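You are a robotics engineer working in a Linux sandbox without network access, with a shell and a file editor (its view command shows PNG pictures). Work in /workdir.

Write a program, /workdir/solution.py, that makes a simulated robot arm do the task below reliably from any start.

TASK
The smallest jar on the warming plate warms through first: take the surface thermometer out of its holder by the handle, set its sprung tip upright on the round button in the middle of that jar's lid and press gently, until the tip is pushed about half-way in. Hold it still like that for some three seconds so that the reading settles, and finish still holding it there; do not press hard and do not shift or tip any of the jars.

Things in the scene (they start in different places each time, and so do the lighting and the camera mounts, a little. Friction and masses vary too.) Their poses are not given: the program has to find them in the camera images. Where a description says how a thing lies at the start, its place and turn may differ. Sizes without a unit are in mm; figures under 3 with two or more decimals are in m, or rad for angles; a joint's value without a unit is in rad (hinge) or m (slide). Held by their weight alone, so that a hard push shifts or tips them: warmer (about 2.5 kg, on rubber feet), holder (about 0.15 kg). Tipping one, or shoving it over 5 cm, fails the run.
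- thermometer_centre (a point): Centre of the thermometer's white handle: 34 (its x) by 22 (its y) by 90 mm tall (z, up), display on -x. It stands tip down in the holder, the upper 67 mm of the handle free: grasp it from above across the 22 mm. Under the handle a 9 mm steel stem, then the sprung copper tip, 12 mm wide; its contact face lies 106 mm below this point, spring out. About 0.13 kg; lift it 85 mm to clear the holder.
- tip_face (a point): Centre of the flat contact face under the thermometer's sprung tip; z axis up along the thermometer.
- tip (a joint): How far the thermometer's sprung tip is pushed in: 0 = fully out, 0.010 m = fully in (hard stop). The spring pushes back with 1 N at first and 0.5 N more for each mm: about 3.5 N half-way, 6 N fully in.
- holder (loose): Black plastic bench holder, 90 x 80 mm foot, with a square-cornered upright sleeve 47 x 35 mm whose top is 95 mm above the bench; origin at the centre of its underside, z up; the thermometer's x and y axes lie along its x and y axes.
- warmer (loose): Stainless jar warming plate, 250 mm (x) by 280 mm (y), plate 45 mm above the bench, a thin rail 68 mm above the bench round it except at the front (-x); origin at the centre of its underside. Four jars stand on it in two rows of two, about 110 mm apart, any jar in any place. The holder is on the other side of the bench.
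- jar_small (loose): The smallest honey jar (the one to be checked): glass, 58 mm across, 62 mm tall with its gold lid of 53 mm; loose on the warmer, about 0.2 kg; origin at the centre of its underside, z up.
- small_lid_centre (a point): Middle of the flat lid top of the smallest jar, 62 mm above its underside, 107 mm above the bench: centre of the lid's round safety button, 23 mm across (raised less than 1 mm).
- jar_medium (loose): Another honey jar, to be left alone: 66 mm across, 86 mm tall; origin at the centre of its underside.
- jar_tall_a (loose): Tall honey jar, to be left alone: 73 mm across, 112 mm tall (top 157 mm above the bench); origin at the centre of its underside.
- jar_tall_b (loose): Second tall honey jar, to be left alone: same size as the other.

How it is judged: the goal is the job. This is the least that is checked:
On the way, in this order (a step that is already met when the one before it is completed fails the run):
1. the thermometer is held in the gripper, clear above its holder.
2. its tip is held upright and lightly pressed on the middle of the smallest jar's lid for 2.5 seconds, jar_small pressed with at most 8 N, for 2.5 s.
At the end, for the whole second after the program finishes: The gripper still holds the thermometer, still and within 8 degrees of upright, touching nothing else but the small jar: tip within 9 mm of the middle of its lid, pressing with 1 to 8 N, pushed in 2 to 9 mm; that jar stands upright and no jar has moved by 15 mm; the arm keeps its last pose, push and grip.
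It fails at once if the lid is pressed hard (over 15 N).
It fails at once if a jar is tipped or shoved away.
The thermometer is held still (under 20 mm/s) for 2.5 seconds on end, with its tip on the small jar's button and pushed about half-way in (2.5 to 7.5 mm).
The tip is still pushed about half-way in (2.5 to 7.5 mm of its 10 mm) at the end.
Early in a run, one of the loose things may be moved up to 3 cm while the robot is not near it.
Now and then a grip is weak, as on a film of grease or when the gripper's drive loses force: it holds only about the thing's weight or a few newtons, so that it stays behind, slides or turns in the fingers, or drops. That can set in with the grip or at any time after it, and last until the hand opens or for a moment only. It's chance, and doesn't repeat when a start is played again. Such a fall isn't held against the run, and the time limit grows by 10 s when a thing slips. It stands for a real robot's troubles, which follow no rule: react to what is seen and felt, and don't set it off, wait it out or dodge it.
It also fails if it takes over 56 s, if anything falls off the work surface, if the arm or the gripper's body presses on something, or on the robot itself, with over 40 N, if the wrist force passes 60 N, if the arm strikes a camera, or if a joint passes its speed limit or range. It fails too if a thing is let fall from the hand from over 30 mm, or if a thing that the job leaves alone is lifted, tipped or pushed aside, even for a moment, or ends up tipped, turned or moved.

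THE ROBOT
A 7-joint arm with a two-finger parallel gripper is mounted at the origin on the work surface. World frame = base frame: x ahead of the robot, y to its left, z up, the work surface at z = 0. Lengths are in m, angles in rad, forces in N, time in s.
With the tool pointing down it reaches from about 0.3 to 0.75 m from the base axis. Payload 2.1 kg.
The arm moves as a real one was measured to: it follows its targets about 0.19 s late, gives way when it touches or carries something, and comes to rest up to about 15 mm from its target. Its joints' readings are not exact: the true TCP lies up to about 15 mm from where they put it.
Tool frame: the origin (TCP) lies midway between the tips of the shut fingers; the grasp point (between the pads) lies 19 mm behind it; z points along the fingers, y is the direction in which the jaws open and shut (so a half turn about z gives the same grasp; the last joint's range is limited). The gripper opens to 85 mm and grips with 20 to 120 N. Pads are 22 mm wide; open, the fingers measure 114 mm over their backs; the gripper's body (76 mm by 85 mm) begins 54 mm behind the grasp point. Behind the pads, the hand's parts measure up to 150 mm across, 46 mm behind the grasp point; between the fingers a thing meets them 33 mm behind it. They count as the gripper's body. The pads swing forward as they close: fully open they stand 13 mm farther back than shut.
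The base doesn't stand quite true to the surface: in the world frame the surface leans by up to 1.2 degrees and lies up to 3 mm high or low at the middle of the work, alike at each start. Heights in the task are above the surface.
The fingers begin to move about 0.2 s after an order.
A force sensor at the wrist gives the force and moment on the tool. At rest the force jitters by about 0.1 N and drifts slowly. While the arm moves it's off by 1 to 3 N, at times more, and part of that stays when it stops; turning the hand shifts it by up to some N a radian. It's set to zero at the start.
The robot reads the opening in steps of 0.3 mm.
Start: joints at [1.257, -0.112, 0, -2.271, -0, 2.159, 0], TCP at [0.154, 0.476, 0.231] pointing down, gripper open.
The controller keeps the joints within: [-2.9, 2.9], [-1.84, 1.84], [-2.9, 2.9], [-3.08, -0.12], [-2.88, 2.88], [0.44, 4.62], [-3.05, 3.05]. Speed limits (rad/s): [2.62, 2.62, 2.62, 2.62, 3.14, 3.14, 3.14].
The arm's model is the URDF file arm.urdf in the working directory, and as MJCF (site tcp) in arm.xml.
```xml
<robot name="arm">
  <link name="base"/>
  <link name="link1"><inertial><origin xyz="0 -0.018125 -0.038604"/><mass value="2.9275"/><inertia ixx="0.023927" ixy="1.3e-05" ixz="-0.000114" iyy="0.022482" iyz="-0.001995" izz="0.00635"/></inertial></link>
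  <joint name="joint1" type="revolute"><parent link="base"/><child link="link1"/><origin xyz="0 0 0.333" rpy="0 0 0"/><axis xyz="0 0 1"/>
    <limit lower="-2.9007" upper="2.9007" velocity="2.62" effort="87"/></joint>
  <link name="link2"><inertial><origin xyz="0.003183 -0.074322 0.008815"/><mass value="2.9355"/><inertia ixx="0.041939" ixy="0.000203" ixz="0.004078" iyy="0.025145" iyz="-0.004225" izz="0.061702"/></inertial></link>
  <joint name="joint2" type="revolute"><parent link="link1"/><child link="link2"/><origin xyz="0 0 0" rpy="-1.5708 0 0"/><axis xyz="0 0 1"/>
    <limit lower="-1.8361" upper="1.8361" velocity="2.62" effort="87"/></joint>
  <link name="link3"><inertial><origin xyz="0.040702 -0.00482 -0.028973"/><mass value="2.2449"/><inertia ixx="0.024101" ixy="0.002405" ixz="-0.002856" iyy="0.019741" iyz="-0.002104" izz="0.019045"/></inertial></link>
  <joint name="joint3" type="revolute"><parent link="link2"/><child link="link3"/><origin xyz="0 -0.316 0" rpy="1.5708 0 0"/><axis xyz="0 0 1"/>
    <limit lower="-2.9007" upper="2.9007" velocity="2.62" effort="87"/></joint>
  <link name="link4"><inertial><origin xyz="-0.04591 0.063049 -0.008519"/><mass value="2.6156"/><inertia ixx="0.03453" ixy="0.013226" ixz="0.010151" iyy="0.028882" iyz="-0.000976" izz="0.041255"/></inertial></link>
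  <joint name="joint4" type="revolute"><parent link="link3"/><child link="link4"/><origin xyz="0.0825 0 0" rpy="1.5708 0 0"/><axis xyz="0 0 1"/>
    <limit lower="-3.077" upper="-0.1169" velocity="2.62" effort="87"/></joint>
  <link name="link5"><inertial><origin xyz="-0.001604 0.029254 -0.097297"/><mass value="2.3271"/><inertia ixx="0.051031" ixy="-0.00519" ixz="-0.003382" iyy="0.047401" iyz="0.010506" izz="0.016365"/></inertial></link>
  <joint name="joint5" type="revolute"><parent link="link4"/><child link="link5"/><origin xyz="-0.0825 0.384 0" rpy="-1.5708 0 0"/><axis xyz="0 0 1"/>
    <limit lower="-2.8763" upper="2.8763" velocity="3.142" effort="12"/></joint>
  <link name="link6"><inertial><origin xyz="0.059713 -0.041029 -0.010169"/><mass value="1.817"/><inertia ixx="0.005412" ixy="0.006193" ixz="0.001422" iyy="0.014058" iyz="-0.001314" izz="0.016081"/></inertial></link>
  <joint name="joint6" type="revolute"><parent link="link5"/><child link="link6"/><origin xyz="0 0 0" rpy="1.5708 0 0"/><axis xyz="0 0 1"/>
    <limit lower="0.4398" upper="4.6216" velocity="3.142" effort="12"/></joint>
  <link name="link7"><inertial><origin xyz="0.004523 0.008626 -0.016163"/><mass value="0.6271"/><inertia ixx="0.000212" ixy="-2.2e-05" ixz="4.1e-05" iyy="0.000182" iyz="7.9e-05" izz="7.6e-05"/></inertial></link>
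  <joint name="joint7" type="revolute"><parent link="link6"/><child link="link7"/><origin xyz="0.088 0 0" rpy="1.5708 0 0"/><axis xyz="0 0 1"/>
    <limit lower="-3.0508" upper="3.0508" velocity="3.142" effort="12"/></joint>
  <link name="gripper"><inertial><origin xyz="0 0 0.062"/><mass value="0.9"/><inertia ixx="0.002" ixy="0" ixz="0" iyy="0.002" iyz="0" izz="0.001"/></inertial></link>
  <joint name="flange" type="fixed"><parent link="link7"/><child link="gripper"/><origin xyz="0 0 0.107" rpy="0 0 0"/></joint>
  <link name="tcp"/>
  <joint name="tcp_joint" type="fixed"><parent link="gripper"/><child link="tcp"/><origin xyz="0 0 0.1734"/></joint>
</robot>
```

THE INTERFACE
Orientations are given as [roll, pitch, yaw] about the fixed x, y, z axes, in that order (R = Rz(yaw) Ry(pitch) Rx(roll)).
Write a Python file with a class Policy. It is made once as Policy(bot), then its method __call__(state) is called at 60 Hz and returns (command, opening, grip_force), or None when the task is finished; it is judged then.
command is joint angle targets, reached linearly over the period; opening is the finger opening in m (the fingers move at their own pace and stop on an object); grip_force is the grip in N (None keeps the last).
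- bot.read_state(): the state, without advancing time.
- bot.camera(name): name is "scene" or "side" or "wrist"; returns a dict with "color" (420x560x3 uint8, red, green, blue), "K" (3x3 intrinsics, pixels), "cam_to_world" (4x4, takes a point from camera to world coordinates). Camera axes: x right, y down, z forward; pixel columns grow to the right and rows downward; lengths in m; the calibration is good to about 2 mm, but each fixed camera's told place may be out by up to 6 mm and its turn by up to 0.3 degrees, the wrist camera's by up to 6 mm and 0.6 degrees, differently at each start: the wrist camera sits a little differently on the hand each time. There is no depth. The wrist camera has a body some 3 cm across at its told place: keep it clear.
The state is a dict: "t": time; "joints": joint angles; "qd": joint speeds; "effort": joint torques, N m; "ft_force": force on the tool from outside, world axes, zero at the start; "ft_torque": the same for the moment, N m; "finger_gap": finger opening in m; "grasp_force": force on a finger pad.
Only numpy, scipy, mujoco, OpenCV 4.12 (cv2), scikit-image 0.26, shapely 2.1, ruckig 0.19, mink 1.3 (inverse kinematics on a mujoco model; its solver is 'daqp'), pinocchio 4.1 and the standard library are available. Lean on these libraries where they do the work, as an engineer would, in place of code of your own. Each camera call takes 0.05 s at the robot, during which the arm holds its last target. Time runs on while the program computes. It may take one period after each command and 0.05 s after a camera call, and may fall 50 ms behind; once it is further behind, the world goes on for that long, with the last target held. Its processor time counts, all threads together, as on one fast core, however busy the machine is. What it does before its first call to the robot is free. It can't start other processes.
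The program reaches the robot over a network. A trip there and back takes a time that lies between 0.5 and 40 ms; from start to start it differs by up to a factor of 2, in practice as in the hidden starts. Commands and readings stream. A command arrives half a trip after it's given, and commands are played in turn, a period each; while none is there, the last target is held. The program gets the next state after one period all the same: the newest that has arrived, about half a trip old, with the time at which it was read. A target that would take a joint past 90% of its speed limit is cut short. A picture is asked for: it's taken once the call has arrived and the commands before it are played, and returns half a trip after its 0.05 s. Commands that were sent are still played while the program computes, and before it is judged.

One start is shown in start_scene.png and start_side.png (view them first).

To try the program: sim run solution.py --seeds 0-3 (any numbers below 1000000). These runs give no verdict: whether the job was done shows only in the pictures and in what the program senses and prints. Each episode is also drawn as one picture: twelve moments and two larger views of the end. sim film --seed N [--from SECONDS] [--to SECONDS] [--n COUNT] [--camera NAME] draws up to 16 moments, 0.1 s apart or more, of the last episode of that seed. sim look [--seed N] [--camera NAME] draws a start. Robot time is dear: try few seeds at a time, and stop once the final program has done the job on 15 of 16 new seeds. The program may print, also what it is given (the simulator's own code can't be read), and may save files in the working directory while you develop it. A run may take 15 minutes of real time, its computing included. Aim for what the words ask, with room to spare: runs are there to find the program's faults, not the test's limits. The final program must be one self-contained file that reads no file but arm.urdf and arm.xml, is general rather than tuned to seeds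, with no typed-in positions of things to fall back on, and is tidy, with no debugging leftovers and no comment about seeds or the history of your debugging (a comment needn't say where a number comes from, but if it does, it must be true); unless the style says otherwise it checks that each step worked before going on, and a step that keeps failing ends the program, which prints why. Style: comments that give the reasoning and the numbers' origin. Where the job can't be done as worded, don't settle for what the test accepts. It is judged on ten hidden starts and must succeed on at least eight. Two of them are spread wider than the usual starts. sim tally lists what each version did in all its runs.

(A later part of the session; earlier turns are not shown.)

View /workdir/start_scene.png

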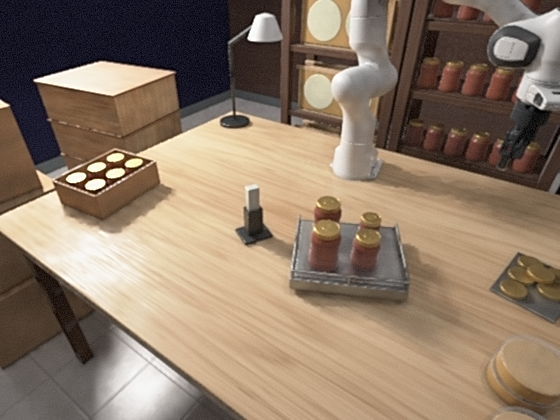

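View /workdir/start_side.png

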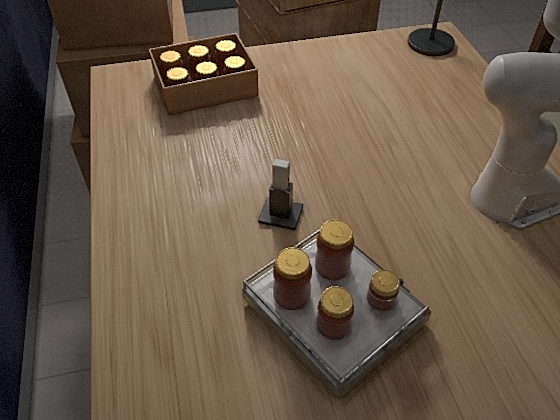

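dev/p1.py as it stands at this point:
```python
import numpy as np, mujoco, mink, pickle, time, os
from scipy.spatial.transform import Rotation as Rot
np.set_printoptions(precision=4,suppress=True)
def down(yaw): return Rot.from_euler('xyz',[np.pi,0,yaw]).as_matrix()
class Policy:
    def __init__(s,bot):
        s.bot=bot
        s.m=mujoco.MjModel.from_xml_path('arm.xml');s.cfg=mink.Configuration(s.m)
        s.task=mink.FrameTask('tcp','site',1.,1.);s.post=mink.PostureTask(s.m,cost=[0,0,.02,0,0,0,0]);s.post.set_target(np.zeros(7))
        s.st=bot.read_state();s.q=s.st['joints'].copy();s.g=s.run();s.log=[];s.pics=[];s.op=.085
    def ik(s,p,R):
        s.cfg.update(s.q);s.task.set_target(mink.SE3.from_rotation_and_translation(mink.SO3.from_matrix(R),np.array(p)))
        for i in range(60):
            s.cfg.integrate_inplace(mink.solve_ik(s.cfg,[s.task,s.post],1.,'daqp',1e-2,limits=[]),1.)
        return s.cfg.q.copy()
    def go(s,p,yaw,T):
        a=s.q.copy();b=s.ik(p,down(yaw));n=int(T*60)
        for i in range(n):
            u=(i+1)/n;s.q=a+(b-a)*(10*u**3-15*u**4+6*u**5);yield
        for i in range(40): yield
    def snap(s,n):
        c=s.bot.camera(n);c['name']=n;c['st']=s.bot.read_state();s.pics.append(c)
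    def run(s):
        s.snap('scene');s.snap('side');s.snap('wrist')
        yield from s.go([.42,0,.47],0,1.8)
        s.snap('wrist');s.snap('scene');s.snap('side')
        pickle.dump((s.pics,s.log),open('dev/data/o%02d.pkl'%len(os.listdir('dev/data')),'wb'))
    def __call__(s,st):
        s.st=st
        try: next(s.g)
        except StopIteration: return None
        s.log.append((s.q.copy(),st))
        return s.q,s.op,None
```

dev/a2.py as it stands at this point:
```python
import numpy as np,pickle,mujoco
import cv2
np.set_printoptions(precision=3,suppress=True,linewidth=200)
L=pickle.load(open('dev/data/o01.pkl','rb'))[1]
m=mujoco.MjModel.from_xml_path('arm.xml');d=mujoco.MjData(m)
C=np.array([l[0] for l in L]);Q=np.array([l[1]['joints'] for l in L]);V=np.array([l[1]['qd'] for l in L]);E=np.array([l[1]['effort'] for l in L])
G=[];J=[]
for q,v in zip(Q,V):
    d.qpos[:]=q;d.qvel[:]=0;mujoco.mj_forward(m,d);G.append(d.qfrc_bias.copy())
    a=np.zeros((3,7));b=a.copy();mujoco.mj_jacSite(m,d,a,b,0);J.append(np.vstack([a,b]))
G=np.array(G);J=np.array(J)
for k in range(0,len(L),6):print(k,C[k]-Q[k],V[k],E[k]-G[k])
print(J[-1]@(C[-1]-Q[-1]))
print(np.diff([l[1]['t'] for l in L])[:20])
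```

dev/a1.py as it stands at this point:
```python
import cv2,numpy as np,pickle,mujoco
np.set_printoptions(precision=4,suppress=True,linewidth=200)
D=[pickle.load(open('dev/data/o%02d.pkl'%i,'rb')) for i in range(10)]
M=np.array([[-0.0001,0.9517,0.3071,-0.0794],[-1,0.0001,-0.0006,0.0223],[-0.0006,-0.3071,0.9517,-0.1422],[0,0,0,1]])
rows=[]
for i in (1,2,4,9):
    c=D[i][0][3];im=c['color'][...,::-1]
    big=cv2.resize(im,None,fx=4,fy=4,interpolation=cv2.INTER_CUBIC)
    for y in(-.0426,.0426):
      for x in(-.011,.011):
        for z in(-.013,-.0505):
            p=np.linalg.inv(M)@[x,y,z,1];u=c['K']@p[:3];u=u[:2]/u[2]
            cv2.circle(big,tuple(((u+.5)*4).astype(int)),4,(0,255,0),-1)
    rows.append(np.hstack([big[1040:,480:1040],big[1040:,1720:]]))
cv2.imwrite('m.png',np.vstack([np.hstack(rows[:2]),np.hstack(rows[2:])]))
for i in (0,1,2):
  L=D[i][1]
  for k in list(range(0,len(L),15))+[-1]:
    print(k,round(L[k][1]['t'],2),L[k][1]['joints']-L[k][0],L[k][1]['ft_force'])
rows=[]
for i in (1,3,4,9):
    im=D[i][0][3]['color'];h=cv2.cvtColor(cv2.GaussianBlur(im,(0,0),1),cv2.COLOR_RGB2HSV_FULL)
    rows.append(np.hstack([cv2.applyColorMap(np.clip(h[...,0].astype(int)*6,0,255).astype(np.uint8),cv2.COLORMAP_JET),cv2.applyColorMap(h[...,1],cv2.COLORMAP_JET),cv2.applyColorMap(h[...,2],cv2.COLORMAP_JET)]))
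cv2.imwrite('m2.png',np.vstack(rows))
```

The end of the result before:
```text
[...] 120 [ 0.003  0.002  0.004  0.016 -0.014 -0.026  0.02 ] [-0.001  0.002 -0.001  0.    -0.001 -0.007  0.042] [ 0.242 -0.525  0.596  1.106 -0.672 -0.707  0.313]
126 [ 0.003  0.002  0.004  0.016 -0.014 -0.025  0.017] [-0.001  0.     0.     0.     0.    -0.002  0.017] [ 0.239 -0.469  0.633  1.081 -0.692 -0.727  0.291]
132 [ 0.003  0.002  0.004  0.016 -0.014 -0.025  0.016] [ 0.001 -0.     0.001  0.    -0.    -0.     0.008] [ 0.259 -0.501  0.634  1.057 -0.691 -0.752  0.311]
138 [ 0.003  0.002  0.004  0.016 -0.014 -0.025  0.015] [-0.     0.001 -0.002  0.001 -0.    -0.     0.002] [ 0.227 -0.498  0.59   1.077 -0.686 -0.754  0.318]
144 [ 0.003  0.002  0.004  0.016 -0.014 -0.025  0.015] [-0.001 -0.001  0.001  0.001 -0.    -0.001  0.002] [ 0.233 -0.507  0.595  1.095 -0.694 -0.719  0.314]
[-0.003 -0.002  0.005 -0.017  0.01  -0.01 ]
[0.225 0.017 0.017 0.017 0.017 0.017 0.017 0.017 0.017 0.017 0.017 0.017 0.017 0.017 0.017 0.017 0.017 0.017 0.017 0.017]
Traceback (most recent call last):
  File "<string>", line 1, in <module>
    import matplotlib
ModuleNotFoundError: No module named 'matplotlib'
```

```bash
cd /workdir; cat >> dev/a2.py <<'E'
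print('----')
for lag in range(0,6):
    A=[];b=[]
    for k in range(8,len(L)):
        e=C[k-lag]-Q[k];Jp,Jr=J[k][:3],J[k][3:]
        A.append(np.hstack([np.diag(e),(Jp.T@Jp@e)[:,None],(Jr.T@Jr@e)[:,None],-np.diag(V[k]),-(Jp.T@Jp@V[k])[:,None],-(Jr.T@Jr@V[k])[:,None]]));b.append(E[k]-G[k])
    A=np.vstack(A);b=np.hstack(b);x=np.linalg.lstsq(A,b,rcond=None)[0];print(lag,np.std(A@x-b),x)
from scipy.signal import savgol_filter
Acc=savgol_filter(V,11,2,deriv=1,delta=1/60,axis=0)
for k in range(18,130,6):
    d.qpos[:]=Q[k];d.qvel[:]=V[k];d.qacc[:]=Acc[k];mujoco.mj_inverse(m,d);print(k,V[k],E[k]-d.qfrc_inverse)
E
python dev/a2.py | sed -n '/----/,$p'
```

```text
----
0 0.21979306326792952 [ 48.362  63.776 133.933  61.244  29.662   9.498  17.084  50.748   6.039   9.298   8.813  15.923   8.594   5.605   1.038   0.165   8.895   1.789]
1 0.20606978527294254 [ 51.464  65.007 135.915  61.362  28.556  10.99   15.114  70.482   7.133   9.457   8.762  15.197   8.012   5.107   1.329  -0.216  11.506   1.842]
2 0.19163690771532566 [ 55.934  66.409 139.117  60.961  27.449  12.568  13.275  93.639   8.292   9.709   8.71   14.334   7.296   4.412   1.602  -0.429  14.285   1.876]
3 0.17661163102867306 [ 62.448  68.094 143.966  59.969  26.342  14.167  11.527 120.661   9.483  10.097   8.679  13.303   6.455   3.475   1.839  -0.485  17.163   1.878]
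4 0.16151336248517473 [ 71.965  70.211 150.802  58.341  25.211  15.696   9.833 151.943  10.683  10.667   8.693  12.045   5.511   2.261   2.021  -0.407  20.023   1.843]
5 0.14765603408396888 [ 85.826  72.956 159.757  56.085  23.978  17.03    8.177 187.755  11.906  11.458   8.78   10.475   4.499   0.755   2.128  -0.227  22.691   1.773]
18 [-0.031 -0.001  0.002 -0.002  0.001 -0.001  0.   ] [-0.662 -0.666 -0.685  0.653 -0.04  -0.122  0.205]
24 [-0.129  0.001 -0.022  0.004 -0.001 -0.001  0.002] [-0.79  -1.822 -0.933  1.525 -0.211 -0.358  0.365]
30 [-0.269 -0.018 -0.078  0.065  0.    -0.056  0.017] [-0.925 -2.221 -1.046  1.662 -0.431 -0.738  0.341]
36 [-0.441 -0.078 -0.136  0.162 -0.003 -0.243  0.013] [-1.034 -2.271 -1.145  1.722 -0.754 -0.711  0.362]
42 [-0.613 -0.155 -0.191  0.245 -0.053 -0.399  0.022] [-1.088 -2.327 -1.204  1.721 -0.759 -0.75   0.397]
48 [-0.767 -0.224 -0.233  0.306 -0.082 -0.516  0.027] [-1.12  -2.317 -1.226  1.79  -0.773 -0.707  0.378]
54 [-0.886 -0.277 -0.266  0.344 -0.096 -0.6    0.033] [-1.165 -2.313 -1.25   1.783 -0.783 -0.708  0.369]
60 [-0.963 -0.313 -0.282  0.358 -0.103 -0.646  0.04 ] [-1.152 -2.346 -1.246  1.804 -0.781 -0.738  0.381]
66 [-0.989 -0.335 -0.283  0.352 -0.101 -0.663  0.048] [-1.144 -2.358 -1.225  1.819 -0.798 -0.744  0.382]
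72 [-0.966 -0.343 -0.27   0.327 -0.098 -0.646  0.056] [-1.095 -2.35  -1.191  1.865 -0.809 -0.741  0.385]
78 [-0.896 -0.34  -0.242  0.289 -0.089 -0.602  0.066] [-1.014 -2.329 -1.131  1.836 -0.799 -0.741  0.355]
84 [-0.786 -0.32  -0.197  0.237 -0.077 -0.528  0.074] [-0.948 -2.213 -1.031  1.779 -0.785 -0.717  0.359]
90 [-0.643 -0.284 -0.146  0.182 -0.06  -0.432  0.08 ] [-0.852 -2.153 -0.919  1.767 -0.727 -0.741  0.35 ]
96 [-0.482 -0.227 -0.092  0.123 -0.043 -0.321  0.082] [-0.777 -2.042 -0.867  1.747 -0.736 -0.709  0.298]
102 [-0.316 -0.158 -0.042  0.071 -0.026 -0.207  0.078] [-0.695 -1.942 -0.744  1.668 -0.722 -0.747  0.33 ]
108 [-0.164 -0.082 -0.     0.029 -0.013 -0.102  0.072] [-0.625 -1.868 -0.636  1.688 -0.721 -0.753  0.328]
114 [-0.031 -0.013 -0.001  0.005 -0.005 -0.028  0.066] [-0.475 -1.65  -0.109  1.586 -0.706 -0.752  0.285]
120 [-0.001  0.002 -0.001  0.    -0.001 -0.007  0.042] [ 0.201 -0.502  0.568  1.091 -0.678 -0.717  0.323]
126 [-0.001  0.     0.     0.     0.    -0.002  0.017] [ 0.241 -0.47   0.635  1.075 -0.692 -0.73   0.297]
```

```bash
cd /workdir; cat >> dev/a2.py <<'E'
print('====')
R=[]
for lag in range(0,11):
  for al in (1,.6,.4,.25):
    Cf=C.copy()
    for k in range(1,len(C)):Cf[k]=Cf[k-1]+al*(C[k]-Cf[k-1])
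    A=[];b=[]
    for k in range(11,len(L)):
        e=Cf[k-lag]-Q[k];Jp,Jr=J[k][:3],J[k][3:]
        A.append(np.hstack([np.diag(e),(Jp.T@Jp@e)[:,None],(Jr.T@Jr@e)[:,None],-np.diag(V[k]),-(Jp.T@Jp@V[k])[:,None],-(Jr.T@Jr@V[k])[:,None]]));b.append(E[k]-G[k])
    A=np.vstack(A);b=np.hstack(b);x=np.linalg.lstsq(A,b,rcond=None)[0];R.append((np.std(A@x-b),lag,al,x))
for r in sorted(R,key=lambda r:r[0])[:6]:print(*r)
E
python dev/a2.py | sed -n '/====/,$p'
```

```text
====
0.13622824526890467 6 0.6 [121.529  79.562 177.362  51.549  21.439  18.388   5.538 253.993  14.097  13.052   9.121   6.936   2.827  -2.19    2.081   0.206  25.564   1.591]
0.13647585280841315 7 1 [134.735  81.235 182.981  50.192  20.368  18.429   4.925 272.77   14.93   13.734   9.245   6.015   2.461  -3.14    2.044   0.345  26.466   1.585]
0.13748277986396223 5 0.4 [111.713  78.721 172.196  52.755  22.342  18.338   5.891 239.174  13.403  12.334   9.016   7.433   3.085  -1.358   2.076   0.076  24.243   1.557]
0.13839685054964476 4 0.25 [107.706  80.11  166.375  53.504  22.981  18.623   4.968 239.357  13.203  11.171   8.845   6.511   2.899  -0.853   1.967  -0.193  21.827   1.389]
0.13840067029271053 6 0.4 [141.197  83.734 183.222  49.775  20.165  18.587   4.218 283.639  15.176  13.311   9.284   4.789   2.129  -3.422   1.945   0.364  25.207   1.456]
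0.13866168437725404 6 1 [105.888  76.565 170.635  53.299  22.469  18.006   6.556 228.143  13.249  12.486   8.965   8.488   3.464  -1.051   2.14    0.028  24.938   1.68 ]
```

```bash
cd /workdir; mkdir -p dev/sys; python - <<'E'
s=open('dev/p1.py').read()
a=s.index("    def run(s):");b=s.index("    def __call__")
s=s[:a]+'''    def run(s):
        yield from s.go([.52,.15,.28],0.3,1.8)
        rng=np.random.default_rng(0);q0=s.q.copy();amp=np.array([.03,.03,.03,.05,.07,.08,.08])
        for k in range(12):
            a=s.q.copy();b=q0+amp*rng.uniform(-1,1,7)*(1 if k%3 else .4);n=[12,30,20][k%3]
            for i in range(n): s.q=a+(b-a)*(i+1)/n;yield
            for i in range(25): yield
        yield from s.go([.52,.15,.28],0.3,.5)
        yield from s.go([.52,.15,.25],0.3,3.)
        pickle.dump((s.pics,s.log),open('dev/sys/a.pkl','wb'))
'''+s[b:]
open('dev/p2.py','w').write(s)
E
sim run dev/p2.py --seeds 3; sed -i "s#dev/data/o01.pkl#dev/sys/a.pkl#" dev/a2.py; python dev/a2.py | sed -n '/====/,$p'
python - <<'E'
import pickle,numpy as np
np.set_printoptions(precision=2,suppress=True,linewidth=200)
L=pickle.load(open('/workdir/dev/sys/a.pkl','rb'))[1]
for k in range(100,len(L),12):print(k,round(np.linalg.norm(L[k][1]['qd']),3),L[k][1]['ft_force'],L[k][1]['ft_torque'])
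E
```

```text
seed 3: ran (17.74 s)
  peaks (forces smoothed over 0.04 s; joint_speed as a share of its limit): {'wrist_N': 1.52, 'joint_speed': 0.33}
seed 3 drawn, picture: /workdir/pics/film_13_3.png
1 run
====
0.24790952070705144 5 1 [ 48.274  50.996  51.02   31.241  28.473  18.162   9.293 253.143  14.138   6.989   9.832   4.561   5.719   4.236   2.522   1.492  26.016   1.647]
0.2488220433867083 4 0.4 [ 48.952  50.448  51.561  32.11   28.291  17.795   9.069 262.658  14.531   6.655   9.484   4.138   5.829   3.977   2.256   1.354  25.186   1.577]
0.2503295362137091 3 0.25 [ 48.958  50.552  52.162  32.279  28.631  17.778   9.031 265.782  14.499   6.256   9.104   3.76    5.54    3.651   1.971   1.166  23.358   1.441]
0.2506814739333776 5 0.6 [ 49.546  49.929  51.459  32.731  27.961  17.548   8.932 268.33   14.849   6.564   9.466   3.915   6.119   3.996   2.259   1.392  25.315   1.592]
0.2510350086122555 4 0.6 [ 47.287  51.773  50.888  30.273  28.834  18.529   9.483 244.116  13.598   7.146  10.027   4.889   5.364   4.267   2.58    1.478  26.004   1.634]
0.25563100522163174 2 0.25 [ 46.612  52.487  51.557  29.936  29.567  18.773   9.579 242.301  13.199   6.815   9.767   4.701   4.868   3.946   2.292   1.243  24.279   1.477]
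100 0.335 [ 0.25 -1.16  0.29] [-0.12 -0.07 -0.  ]
112 0.059 [ 0.43 -1.59 -0.09] [-0.08 -0.05 -0.01]
124 0.007 [-0.02 -0.2  -0.39] [0.02 0.02 0.01]
136 0.001 [ 0.1  -0.41 -0.53] [-0.01 -0.   -0.  ]
148 0.002 [-0.06 -0.39 -0.32] [ 0.   -0.02 -0.  ]
160 0.002 [ 0.02 -0.45 -0.42] [ 0.01 -0.02 -0.  ]
172 0.017 [ 0.22 -0.55 -0.18] [-0.03 -0.02 -0.01]
184 0.003 [ 0.1  -0.42 -0.33] [ 0.02 -0.02 -0.  ]
196 0.009 [ 0.16 -0.56 -0.51] [ 0.01 -0.01 -0.01]
208 0.219 [-0.4  -0.62 -0.68] [-0.02  0.03 -0.01]
220 0.261 [ 0.25 -0.63 -0.16] [ 0.03  0.05 -0.01]
232 0.051 [-0.28  0.22 -0.26] [ 0.06  0.08 -0.01]
244 0.012 [ 0.04 -0.39 -0.19] [ 0.04  0.09 -0.03]
256 0.046 [ 0.53 -0.33  0.03] [0.05 0.04 0.01]
268 0.144 [-0.34 -0.41 -0.05] [ 0.06  0.08 -0.01]
280 0.013 [ 0.1  -0.12 -0.22] [ 0.05  0.01 -0.02]
292 0.029 [ 0.02  0.22 -0.16] [0.05 0.02 0.  ]
304 0.35 [ 0.37 -0.35  0.09] [0.06 0.02 0.  ]
316 0.066 [ 0.61 -1.26 -0.33] [-0.02 -0.02  0.  ]
328 0.009 [ 0.08 -0.27 -0.06] [0.06 0.01 0.  ]
340 0.024 [ 0.18 -0.64  0.08] [ 0.02 -0.02 -0.01]
352 0.075 [ 0.   -0.59 -0.26] [ 0.05 -0.01  0.  ]
364 0.047 [-0.31 -0.38 -0.02] [ 0.09 -0.   -0.02]
376 0.008 [ 0.18 -0.2   0.01] [ 0.05 -0.01 -0.  ]
388 0.047 [ 0.16 -0.59 -0.37] [ 0.05 -0.01 -0.04]
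400 0.159 [-0.08  0.63 -1.06] [ 0.07  0.03 -0.  ]
412 0.06 [ 0.1  -0.03 -0.14] [ 0.04  0.02 -0.01]
424 0.003 [-0.03 -0.43 -0.08] [ 0.04  0.05 -0.02]
436 0.045 [ 0.12 -0.25  0.  ] [ 0.07  0.02 -0.01]
448 0.063 [-0.12 -0.53 -0.55] [ 0.03  0.04 -0.  ]
460 0.004 [ 0.18 -0.44 -0.15] [ 0.06  0.03 -0.  ]
472 0.044 [ 0.1  -0.59 -0.12] [0.03 0.02 0.  ]
484 0.096 [ 0.28 -0.49 -0.11] [ 0.06  0.03 -0.02]
496 0.093 [-0.49 -0.02 -0.12] [0.05 0.02 0.  ]
508 0.014 [ 0.03 -0.38 -0.27] [ 0.08 -0.   -0.02]
520 0.012 [ 0.15 -0.11 -0.15] [ 0.06 -0.02 -0.02]
532 0.19 [ 0.1  -0.19  0.12] [ 0.11 -0.06 -0.03]
544 0.194 [ 0.29  0.12 -1.41] [ 0.09 -0.07  0.  ]
556 0.011 [-0.09 -0.32 -0.39] [ 0.1  -0.14  0.  ]
568 0.091 [-0.39 -0.82 -0.87] [ 0.08 -0.12 -0.01]
580 0.233 [ 0.04 -0.32  0.3 ] [ 0.09 -0.15  0.01]
592 0.041 [-0.16 -0.38  0.14] [ 0.05 -0.08 -0.01]
604 0.023 [-0.09 -0.25 -0.61] [ 0.01 -0.06 -0.01]
616 0.085 [ 0.14 -1.08 -0.27] [-0.01 -0.04 -0.01]
628 0.115 [-0.91 -0.69 -0.31] [ 0.01 -0.06 -0.01]
640 0.06 [-0.01 -0.48 -0.4 ] [ 0.   -0.04 -0.01]
652 0.015 [ 0.12 -0.33 -0.36] [ 0.   -0.04 -0.02]
664 0.038 [-0.16 -0.56  0.06] [-0.   -0.04 -0.02]
676 0.115 [ 0.03 -0.56 -0.41] [ 0.   -0.05 -0.01]
688 0.035 [-0.31 -0.27 -0.5 ] [ 0.04 -0.06  0.01]
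700 0.002 [ 0.02 -0.6  -0.31] [-0.   -0.06 -0.01]
712 0.018 [-0.03 -0.29 -0.51] [ 0.04 -0.03  0.  ]
724 0.462 [-0.12 -0.14 -0.4 ] [ 0.04 -0.03 -0.  ]
736 0.153 [ 0.12 -0.67  0.11] [-0.02 -0.06  0.  ]
748 0.019 [ 0.04 -0.5  -0.46] [ 0.01 -0.06 -0.01]
760 0.004 [ 0.1  -0.31 -0.43] [ 0.03 -0.03  0.01]
772 0.002 [ 0.09 -0.41 -0.48] [ 0.02 -0.05 -0.  ]
784 0.001 [ 0.02 -0.41 -0.51] [ 0.02 -0.04  0.01]
796 0.004 [-0.12 -0.54 -0.55] [ 0.   -0.05 -0.  ]
808 0.011 [ 0.26 -0.37 -0.27] [-0.   -0.04 -0.  ]
820 0.023 [ 0.21 -0.31 -0.15] [ 0.01 -0.05 -0.01]
832 0.047 [ 0.01 -0.67 -0.24] [ 0.02 -0.05 -0.01]
844 0.061 [-0.57 -0.26  0.04] [ 0.01 -0.05 -0.01]
856 0.068 [-0.03 -0.34 -0.34] [ 0.02 -0.04 -0.03]
868 0.071 [ 0.1  -0.22 -0.2 ] [ 0.03 -0.06  0.01]
880 0.07 [-0.13 -0.54 -0.29] [ 0.02 -0.04 -0.01]
892 0.061 [ 0.02 -0.79 -0.1 ] [ 0.01 -0.05 -0.01]
904 0.052 [-0.17 -0.75 -0.25] [ 0.03 -0.05  0.02]
916 0.036 [-0.06 -0.4  -0.14] [ 0.03 -0.04  0.01]
928 0.022 [ 0.13 -0.54 -0.26] [ 0.01 -0.05 -0.02]
940 0.009 [ 0.36 -0.47 -0.02] [ 0.02 -0.06  0.  ]
952 0.002 [ 0.27 -0.41 -0.21] [ 0.01 -0.06 -0.01]
964 0.002 [ 0.34 -0.53 -0.1 ] [ 0.01 -0.06 -0.01]
976 0.001 [ 0.39 -0.5  -0.05] [ 0.01 -0.08  0.  ]
```

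```bash
cd /workdir; cat > dev/sur.py <<'E'
import numpy as np,pickle,mujoco
from scipy.optimize import least_squares
np.set_printoptions(precision=3,suppress=True,linewidth=200)
class Sur:
    def __init__(s,x,q0):
        s.x=x;m=s.m=mujoco.MjModel.from_xml_path('arm.xml');m.opt.gravity[:]=0;m.opt.timestep=1/240;m.opt.integrator=3
        m.dof_frictionloss[:]=x[18:25];m.dof_damping[:]=x[9:16];m.dof_solimp[:,:2]=.9999;m.dof_solref[:,0]=.009
        s.d=mujoco.MjData(m);s.d.qpos[:]=q0;s.h=[q0.copy()]*12;s.J=np.zeros((6,7));s.F=np.zeros(3);mujoco.mj_forward(m,s.d)
    def step(s,c):
        x=s.x;d=s.d;s.h=s.h[1:]+[c.copy()]
        mujoco.mj_jacSite(s.m,d,s.J[:3],s.J[3:],0);A=s.J[:3].T@s.J[:3];B=s.J[3:].T@s.J[3:]
        K=np.diag(x[:7])+x[7]*A+x[8]*B;D=x[16]*A+x[17]*B
        for i in range(4):
            u=11-x[25]+i/4-.75;k=int(u);c=s.h[k]+(u-k)*(s.h[min(k+1,11)]-s.h[k])
            d.qfrc_applied[:]=K@(c-d.qpos)-D@d.qvel+s.J[:3].T@s.F;mujoco.mj_step(s.m,d)
        return d.qpos.copy()
if __name__=='__main__':
    Ls=[pickle.load(open(f,'rb'))[1] for f in('dev/sys/a.pkl','dev/data/o01.pkl')]
    def res(lx):
        o=[]
        for L in Ls:
            S=Sur(np.exp(lx),L[0][1]['joints'])
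            o.append(np.array([S.step(L[k][0])-L[k+1][1]['joints'] for k in range(len(L)-1)]))
        return np.vstack(o)
    x0=np.log([49,50,51,32,28,18,9,260,14,7,9.5,4.5,5.7,4,2.3,1.4,25,1.6,.55,1.7,.6,1.6,.7,.73,.33,4.])
    r=least_squares(lambda x:np.r_[res(x).ravel(),.003*(x-x0)],x0,diff_step=None,jac=lambda x:(lambda f:np.array([(np.r_[res(x+.02*e).ravel(),.003*(x+.02*e-x0)]-f)/.02 for e in np.eye(26)]).T)(np.r_[res(x).ravel(),.003*(x-x0)]),max_nfev=15)
    print(np.exp(r.x),res(x0).std(0),res(r.x).std(0));np.save('dev/sys/x.npy',np.exp(r.x))
E
time python dev/sur.py
```

```text
[ 52.612  46.406  62.564  26.943 165.21   29.715  15.407 440.376  15.09    6.667  10.766   6.171   3.537  20.296   5.112   1.688  41.606   2.089   0.824   0.909   0.879   0.886   2.308   0.852
   0.395   5.698] [0.005 0.007 0.005 0.009 0.003 0.008 0.005] [0.002 0.003 0.002 0.003 0.002 0.003 0.001]

real	1m41.069s
user	1m44.719s
sys	0m0.319s
```

```bash
cd /workdir; cat > dev/a3.py <<'E'
exec(open('dev/a2.py').read().split("for k in range(0,len(L),6)")[0])
from scipy.signal import savgol_filter
Acc=savgol_filter(V,7,2,deriv=1,delta=1/60,axis=0);F=[]
for k in range(len(L)):
    d.qpos[:]=Q[k];d.qvel[:]=V[k];d.qacc[:]=Acc[k];mujoco.mj_inverse(m,d);F.append(E[k]-d.qfrc_inverse)
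F=np.array(F)
ed=[-1,-.1,-.05,-.02,-.01,-.004,.004,.01,.02,.05,.1,1]
for j in range(7):
    print(j,' '.join('%6.2f(%.2f)'%(F[s,j].mean(),F[s,j].std()) if (s:=(V[:,j]>a)&(V[:,j]<=b)).sum() else '     -      ' for a,b in zip(ed,ed[1:])))
rest=[k for k in range(20,len(L)) if np.abs(C[k]-C[k-14]).max()<1e-6]
A=[];b=[]
for k in rest:
    e=C[k]-Q[k];Jp,Jr=J[k][:3],J[k][3:]
    A.append(np.hstack([np.diag(e),(Jp.T@Jp@e)[:,None],(Jr.T@Jr@e)[:,None],np.eye(7),-np.diag(V[k])]));b.append(E[k]-G[k])
A=np.vstack(A);b=np.hstack(b);x=np.linalg.lstsq(A,b,rcond=None)[0];print(len(rest),(A@x-b).reshape(-1,7).std(0),x)
for k in range(770,len(L),8):print(k,1e3*(C[k]-C[770]),1e3*(Q[k]-Q[770]),F[k])
E
python dev/a3.py
```

```text
0  -0.83(0.19)  -0.58(0.12)  -0.54(0.06)  -0.53(0.03)  -0.53(0.06)   0.19(0.55)   1.18(0.04)   1.18(0.05)   1.18(0.04)   1.18(0.05)      -      
1      -        -2.31(0.06)  -2.43(0.19)  -2.37(0.10)  -2.42(0.08)  -0.97(0.76)  -0.23(0.06)  -0.22(0.05)  -0.20(0.08)  -0.17(0.04)      -      
2  -1.11(0.06)  -0.89(0.13)  -0.79(0.08)  -0.79(0.08)  -0.76(0.05)   0.13(0.55)   0.83(0.08)   0.86(0.03)   0.86(0.04)   0.88(0.07)   0.83(0.03)
3  -0.04(0.12)   0.06(0.09)   0.06(0.03)   0.07(0.03)   0.07(0.03)   0.57(0.51)   1.56(0.05)   1.59(0.03)   1.59(0.04)   1.60(0.05)   1.61(0.08)
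4  -0.78(0.02)  -0.78(0.02)  -0.77(0.02)  -0.78(0.02)  -0.79(0.01)  -0.17(0.43)   0.79(0.02)   0.81(0.02)   0.81(0.02)   0.81(0.02)   0.81(0.04)
5  -0.74(0.03)  -0.77(0.05)  -0.75(0.02)  -0.74(0.02)  -0.57(0.42)   0.21(0.53)   0.75(0.04)   0.75(0.02)   0.75(0.02)   0.77(0.07)   0.81(0.08)
6  -0.33(0.02)  -0.32(0.02)  -0.30(0.03)  -0.31(0.02)  -0.30(0.02)  -0.14(0.19)   0.31(0.02)   0.32(0.02)   0.32(0.02)   0.32(0.02)   0.34(0.05)
227 [0.244 0.233 0.261 0.179 0.05  0.07  0.072] [44.717 62.832 52.945 33.232 43.56  26.961 16.949 91.705  2.486  0.16  -0.333  0.15   0.453 -0.013  0.1   -0.007 11.482 14.712  4.764 12.129  3.569  0.125  0.29 ]
770 [0. 0. 0. 0. 0. 0. 0.] [0. 0. 0. 0. 0. 0. 0.] [-0.515 -2.347  0.766  0.064 -0.418  0.437 -0.248]
778 [-0.115  0.078  0.114 -0.157  0.006  0.236 -0.004] [-0.    -0.001 -0.001 -0.031 -0.001  0.002  0.001] [-0.501 -2.366  0.804  0.082 -0.379  0.43  -0.248]
786 [-0.475  0.322  0.468 -0.648  0.024  0.969 -0.018] [ 0.002 -0.001 -0.001 -0.085 -0.002  0.005  0.001] [-0.524 -2.387  0.774  0.097 -0.391  0.432 -0.238]
794 [-1.173  0.796  1.155 -1.599  0.06   2.393 -0.045] [-0.003 -0.    -0.003 -0.319 -0.001  0.002 -0.002] [-0.541 -2.287  0.78   0.052 -0.41   0.477 -0.263]
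802 [-2.265  1.536  2.229 -3.086  0.115  4.619 -0.087] [-0.068  0.     0.011 -0.919 -0.001  0.003  0.   ] [-0.472 -2.26   0.861  0.097 -0.393  0.54  -0.245]
810 [-3.77   2.556  3.71  -5.136  0.191  7.687 -0.144] [-0.612  0.001  0.488 -1.996 -0.002  0.002 -0.004] [-0.497 -2.2    0.88   0.093 -0.392  0.586 -0.259]
818 [-5.678  3.849  5.587 -7.736  0.288 11.579 -0.218] [-1.736 -0.     1.589 -3.603 -0.003  0.003  0.002] [-0.552 -2.125  0.856  0.067 -0.399  0.738 -0.243]
826 [ -7.953   5.392   7.827 -10.837   0.403  16.219  -0.305] [-3.305 -0.001  3.167 -5.997 -0.002  1.251 -0.002] [-0.515 -1.898  0.866  0.073 -0.411  0.747 -0.304]
834 [-10.54    7.146  10.372 -14.361   0.535  21.494  -0.404] [-5.274  0.001  5.146 -9.564 -0.002  4.9    0.001] [-0.485 -1.744  0.829  0.094 -0.38   0.762 -0.285]
842 [-13.364   9.06   13.151 -18.209   0.678  27.253  -0.512] [ -7.594  -0.      7.471 -14.036  -0.      9.734  -0.003] [-0.545 -1.606  0.841  0.099 -0.401  0.759 -0.266]
850 [-16.34   11.078  16.08  -22.265   0.829  33.323  -0.626] [-10.194   0.001  10.087 -19.085  -0.003  15.243  -0.   ] [-0.486 -1.383  0.876  0.045 -0.373  0.746 -0.244]
858 [-19.376  13.137  19.068 -26.401   0.983  39.514  -0.742] [-13.013  -0.003  12.913 -24.506   0.002  21.178  -0.003] [-0.518 -1.23   0.839  0.038 -0.394  0.755 -0.276]
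866 [-22.377  15.171  22.021 -30.489   1.135  45.632  -0.857] [-15.96    0.001  15.864 -30.144  -0.002  27.349  -0.001] [-0.538 -0.986  0.848  0.036 -0.408  0.757 -0.273]
874 [-25.247  17.117  24.845 -34.4     1.281  51.486  -0.967] [-18.954  -0.001  18.853 -35.819   0.001  33.565  -0.003] [-0.52  -0.872  0.837  0.065 -0.368  0.761 -0.281]
882 [-27.9    18.916  27.456 -38.016   1.415  56.896  -1.069] [-21.879  -0.003  21.775 -41.371  -0.     39.626  -0.002] [-0.545 -0.668  0.781  0.084 -0.382  0.741 -0.244]
890 [-30.26   20.515  29.778 -41.231   1.535  61.708  -1.159] [-24.661  -0.     24.551 -46.614  -0.002  45.357  -0.004] [-0.528 -0.563  0.875  0.074 -0.37   0.766 -0.266]
898 [-32.264  21.874  31.751 -43.962   1.637  65.795  -1.236] [-27.212  -0.005  27.094 -51.4    -0.     50.583  -0.001] [-0.531 -0.36   0.859  0.042 -0.369  0.743 -0.279]
906 [-33.872  22.964  33.333 -46.152   1.718  69.074  -1.298] [-29.459  -0.004  29.336 -55.591  -0.003  55.147  -0.001] [-0.563 -0.316  0.833  0.043 -0.354  0.75  -0.288]
914 [-35.066  23.774  34.508 -47.779   1.779  71.509  -1.343] [-31.351  -0.002  31.209 -59.086   0.     58.958  -0.002] [-0.516 -0.239  0.831  0.03  -0.35   0.757 -0.284]
922 [-35.859  24.311  35.288 -48.859   1.819  73.125  -1.374] [-32.846   0.041  32.696 -61.791  -0.004  61.942  -0.004] [-0.525 -0.263  0.864  0.038 -0.346  0.744 -0.281]
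930 [-36.296  24.607  35.718 -49.455   1.841  74.017  -1.391] [-33.935   0.268  33.78  -63.606  -0.001  64.106  -0.002] [-0.477 -0.174  0.851  0.026 -0.377  0.756 -0.26 ]
938 [-36.461  24.72   35.881 -49.68    1.85   74.354  -1.397] [-34.645   0.581  34.476 -64.656  -0.001  65.49   -0.   ] [-0.49  -0.204  0.871  0.034 -0.347  0.758 -0.286]
946 [-36.481  24.733  35.901 -49.708   1.851  74.396  -1.398] [-35.028   0.778  34.855 -65.155  -0.002  66.194   0.003] [-0.481 -0.188  0.86   0.03  -0.391  0.727 -0.276]
954 [-36.481  24.733  35.901 -49.708   1.851  74.396  -1.398] [-35.174   0.8    35.    -65.299  -0.004  66.403  -0.001] [-0.504 -0.243  0.831  0.064 -0.34   0.765 -0.291]
962 [-36.481  24.733  35.901 -49.708   1.851  74.396  -1.398] [-35.209   0.803  35.039 -65.301  -0.003  66.448   0.   ] [-0.531 -0.241  0.858  0.091 -0.361  0.739 -0.266]
970 [-36.481  24.733  35.901 -49.708   1.851  74.396  -1.398] [-35.213   0.803  35.043 -65.301  -0.002  66.455  -0.002] [-0.508 -0.226  0.856  0.046 -0.333  0.745 -0.29 ]
978 [-36.481  24.733  35.901 -49.708   1.851  74.396  -1.398] [-35.217   0.806  35.045 -65.3    -0.004  66.456  -0.004] [-0.555 -0.238  0.842 -0.001 -0.387  0.723 -0.28 ]
```

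```bash
cd /workdir; python - <<'E'
s=open('dev/sur.py').read()
s=s.replace("m.dof_frictionloss[:]=x[18:25]","m.dof_frictionloss[:]=[.855,1.08,.82,.76,.79,.75,.31]")
s=s.replace("-D@d.qvel+","-D@d.qvel+np.log(x[18:25])+").replace(".55,1.7,.6,1.6,.7,.73,.33,4.",".7,3.5,1,.45,1,1,1,5.5")
open('dev/sur.py','w').write(s)
E
time python dev/sur.py
```

```text
[ 43.798  37.61   48.77   36.747  58.303  20.956  13.361 341.571  12.834   6.253   5.718   4.909   6.574  12.741   2.858   2.134  35.588   1.949   0.879   3.662   1.141   0.429   1.073   0.91
   1.018   4.804] [0.004 0.003 0.003 0.002 0.003 0.004 0.005] [0.002 0.001 0.002 0.002 0.003 0.002 0.001]

real	0m28.180s
user	0m30.146s
sys	0m0.204s
```

```bash
cd /workdir; cat > dev/ctl.py <<'E'
import sys;sys.path.insert(0,'dev')
from sur import *
from scipy.spatial.transform import Rotation as Rot
x=np.load('dev/sys/x.npy');m=mujoco.MjModel.from_xml_path('arm.xml');d=mujoco.MjData(m)
def fk(q):
    d.qpos[:]=q;mujoco.mj_kinematics(m,d);mujoco.mj_comPos(m,d);J=np.zeros((6,7));mujoco.mj_jacSite(m,d,J[:3],J[3:],0);return d.site_xpos[0].copy(),d.site_xmat[0].reshape(3,3).copy(),J
def ik(q,p,R):
    for i in range(3):
        a,B,J=fk(q);q=q+np.linalg.pinv(J)@np.r_[p-a,Rot.from_matrix(R@B.T).as_rotvec()]
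    return q
KQ=np.array([44,38,49,37,40,21,13.]);FR=np.array([.855,1.08,.82,.76,.79,.75,.31]);BI=np.array([.13,-1.3,-.13,.85,0,0,0])
def trial(xs,ff,ki,rate,tol,verbose=False):
    rng=np.random.default_rng(1);q=np.array([.2,.1,.05,-2.2,0,2.3,0]);p,R,_=fk(q);S=Sur(xs,q);qm=q.copy();h=[q]*13;s=np.zeros(7);I=np.zeros(7);out=[];mh=[q]*2
    for k in range(14):
        amp,T=[(.1,1.2),(.006,.4),(.002,.3),(.03,1.5)][k%4];dp=rng.normal(size=3);dp*=amp/np.linalg.norm(dp)
        if k%4==3:dp=np.array([0,0,-amp])
        n=int(T*60);er=[]
        for i in range(n+70):
            u=min(1,(i+1)/n);q=ik(q,p+dp*(10*u**3-15*u**4+6*u**5),R);v=(q-h[-1])*60;h=h[1:]+[q]
            J=fk(q)[2];K=np.diag(KQ)+340*J[:3].T@J[:3]+13*J[3:].T@J[3:]
            e=h[0]-mh[0]
            quiet=np.abs(h[-1]-h[0]).max()<.02
            want=(q-h[-2])/.0003+rate/60*np.sign(e)*np.clip(np.abs(e)/tol-1,0,1)*quiet
            s=np.clip(s+want,-1,1)
            if quiet:I+=ki/60*e
            qm=S.step(q+I+np.linalg.solve(K,BI+ff*FR*s));mh=mh[1:]+[qm]
            er.append(fk(qm)[0]-fk(h[0])[0])
        p=p+dp;er=np.array(er)*1e3;nr=np.linalg.norm(er,axis=1);out.append([np.linalg.norm(er[:,:2],axis=1).max() if k%4==3 else 0,nr[n+20],nr[n+35],nr[n+69]])
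    out=np.array(out);return np.r_[out.max(0),out[:,1:].mean(0)]
x2=x.copy();x2[:9]*=1.2;x3=x.copy();x3[:9]*=.85
for a in [(0,0,0,1),(0,2.5,0,1),(.9,0,0,1),(.9,2,0,1),(.9,2,6,.001),(.9,2,3,.001),(.8,2.5,6,.0007),(.8,1.5,6,.0007),(1,1.5,6,.0007)]:
    print(a,*[trial(z,*a).round(1) for z in(x,x2,x3)])
E
python dev/ctl.py
```

```text
(0, 0, 0, 1) [3.8 6.3 6.3 6.3 3.7 3.7 3.7] [3.1 5.8 5.8 5.8 3.4 3.4 3.4] [4.5 6.8 6.8 6.8 4.3 4.3 4.3]
(0, 2.5, 0, 1) [5.1 5.2 4.3 2.7 3.  2.4 1.6] [4.5 4.7 3.2 2.5 2.5 1.9 1.4] [5.8 6.2 5.4 3.5 3.7 3.2 2.2]
(0.9, 0, 0, 1) [0.7 1.7 1.7 1.7 0.7 0.7 0.7] [1.1 3.  3.  3.1 1.4 1.4 1.4] [1.5 2.8 2.7 2.7 1.4 1.3 1.3]
(0.9, 2, 0, 1) [6.2 9.7 9.6 5.2 3.4 3.3 2.7] [ 6.1 10.5  9.8  3.6  4.7  4.4  2.2] [3.8 4.6 4.6 4.6 2.2 2.1 2. ]
(0.9, 2, 6, 0.001) [0.6 1.8 1.3 1.2 1.1 0.8 0.5] [2.1 1.9 2.3 1.6 1.3 1.2 0.8] [1.6 3.1 2.  1.6 1.8 1.3 0.8]
(0.9, 2, 3, 0.001) [0.7 1.9 1.9 1.2 1.2 1.1 0.8] [3.6 2.4 2.4 3.1 1.4 1.2 1.8] [1.6 3.2 3.  1.5 1.8 1.6 0.9]
(0.8, 2.5, 6, 0.0007) [1.  2.1 1.5 1.2 1.2 0.9 0.6] [1.9 1.6 1.4 1.3 0.9 0.8 0.6] [1.7 3.7 2.8 1.7 2.  1.6 1.1]
(0.8, 1.5, 6, 0.0007) [1.2 2.  1.3 1.  1.1 0.9 0.5] [1.1 1.8 1.5 1.1 0.9 0.6 0.5] [2.4 3.1 2.1 1.6 1.7 1.4 0.8]
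(1, 1.5, 6, 0.0007) [1.9 2.  1.3 1.6 1.2 0.7 0.7] [1.6 2.7 3.5 2.1 1.5 1.6 1.3] [1.  2.3 1.7 1.4 1.3 1.1 0.6]
```

```bash
cd /workdir; cat > dev/vis.py <<'E'
import cv2,numpy as np,pickle,time
from scipy.ndimage import map_coordinates
from scipy.optimize import least_squares
from scipy.spatial.transform import Rotation
np.set_printoptions(precision=4,suppress=True,linewidth=200)
M=np.array([[-0.0001,0.9517,0.3071,-0.0794],[-1,0.0001,-0.0006,0.0223],[-0.0006,-0.3071,0.9517,-0.1422],[0,0,0,1]])
class View:
    def __init__(s,c,pose=None):
        s.rgb=c['color'];s.K=c['K'];s.pose=c['cam_to_world'] if pose is None else pose
        s.smooth=cv2.GaussianBlur(s.rgb.astype(np.float32)/255,(0,0),1.)
        s.hue,s.sat,s.val=cv2.split(cv2.cvtColor(s.smooth,cv2.COLOR_RGB2HSV))
    def project(s,P):
        c=(P-s.pose[:3,3])@s.pose[:3,:3];return c[...,:2]/c[...,2:]*np.diag(s.K)[:2]+s.K[:2,2]
    def on_plane(s,uv,z):
        uv=np.asarray(uv,float);r=np.concatenate([(uv-s.K[:2,2])/np.diag(s.K)[:2],np.ones_like(uv[...,:1])],-1)@s.pose[:3,:3].T
        return s.pose[:3,3]+r*(z-s.pose[2,3])/r[...,2:]
def sample(im,uv,border=np.nan):
    uv=uv.astype(np.float32);return cv2.remap(im,uv[...,0],uv[...,1],cv2.INTER_LINEAR,borderValue=(border,)*4)
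D=[pickle.load(open('dev/data/o%02d.pkl'%i,'rb'))[0] for i in range(10)]
E
cat > dev/a4.py <<'E'
exec(open('dev/vis.py').read())
g=np.stack(np.meshgrid(np.arange(.25,.85,.005),np.arange(-.45,.45,.005),indexing='ij'),-1)
at=lambda z:np.dstack([g,np.full(g.shape[:2],z)])
rows=[]
for d in D:
    S=[]
    for k in (0,1,3):
        v=View(d[k]);ws,wv=[np.median(sample(a,v.project(at(0)),0)) for a in(v.sat,v.val)]
        grey=np.clip((1-v.sat/ws-.1)/.4,0,1);dark=np.clip((.85-v.val/wv)/.35,0,1)
        white=grey*np.clip((v.val/wv-.3)/.25,0,1)
        f=lambda im,zs:np.mean([sample(im,v.project(at(z)),0) for z in zs],0)
        S.append(f(white,(.135,.145,.155))*f(dark,(.005,.02,.035,.05)))
    T=cv2.GaussianBlur(sum(S),(0,0),1);i=np.unravel_index(T.argmax(),T.shape);U=T.copy();U[np.linalg.norm(g-g[i],axis=-1)<.06]=0
    print(g[i],T.max(),[round(float(s[i]),2) for s in S],U.max())
    v=View(d[3]);print('   ',ws,wv,np.median(v.hue[:250]),[ (round(float(np.median(a[m])),2)) for m in [(v.sat>.5)&(v.hue>30)&(v.hue<60)&(v.val>.4)] for a in (v.hue,v.sat,v.val)])
    rows.append(np.hstack(S+[T/2]))
cv2.imwrite('m.png',np.clip(np.hstack([np.vstack(rows[:5]),np.vstack(rows[5:])])*255,0,255))
E
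python dev/a4.py
```

```text
[ 0.58 -0.19] 2.4986792 [0.92, 1.0, 0.68] 1.9633873
    0.31948894 0.6725996 29.45523 [33.48, 0.52, 0.54]
[0.575 0.295] 1.8997085 [1.0, 1.0, 0.0] 1.1326956
    0.3232789 0.65340203 32.764412 [32.63, 0.51, 0.6]
[ 0.6  -0.19] 2.2395556 [0.79, 0.98, 0.67] 1.8937147
    0.3333991 0.7008518 32.682163 [33.56, 0.52, 0.58]
[0.45  0.165] 2.5897284 [0.98, 1.0, 1.0] 1.622805
    0.31461066 0.67557293 33.37346 [34.69, 0.52, 0.51]
[ 0.505 -0.09 ] 2.728644 [0.92, 1.0, 1.0] 1.9024473
    0.31614736 0.67678607 31.44099 [33.04, 0.52, 0.5]
[0.5   0.135] 2.6801677 [0.88, 1.0, 1.0] 1.8414333
    0.30646363 0.65765166 34.909973 [39.17, 0.51, 0.57]
[ 0.585 -0.175] 2.283969 [1.0, 0.9, 0.77] 1.8605523
    0.30568618 0.69080836 30.889076 [38.63, 0.51, 0.46]
[0.595 0.105] 2.1522443 [0.8, 1.0, 0.46] 1.7776456
    0.32795805 0.6473501 33.63855 [35.86, 0.52, 0.5]
[ 0.485 -0.24 ] 2.1720448 [0.99, 0.41, 1.0] 1.9723933
    0.31031424 0.644705 31.663586 [39.26, 0.51, 0.47]
[0.495 0.04 ] 2.7181616 [0.95, 1.0, 0.83] 1.7579008
    0.32488865 0.6835438 30.597776 [32.43, 0.51, 0.52]
[ WARN:0@2.094] global loadsave.cpp:1063 imwrite_ Unsupported depth image for selected encoder is fallbacked to CV_8U.
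```

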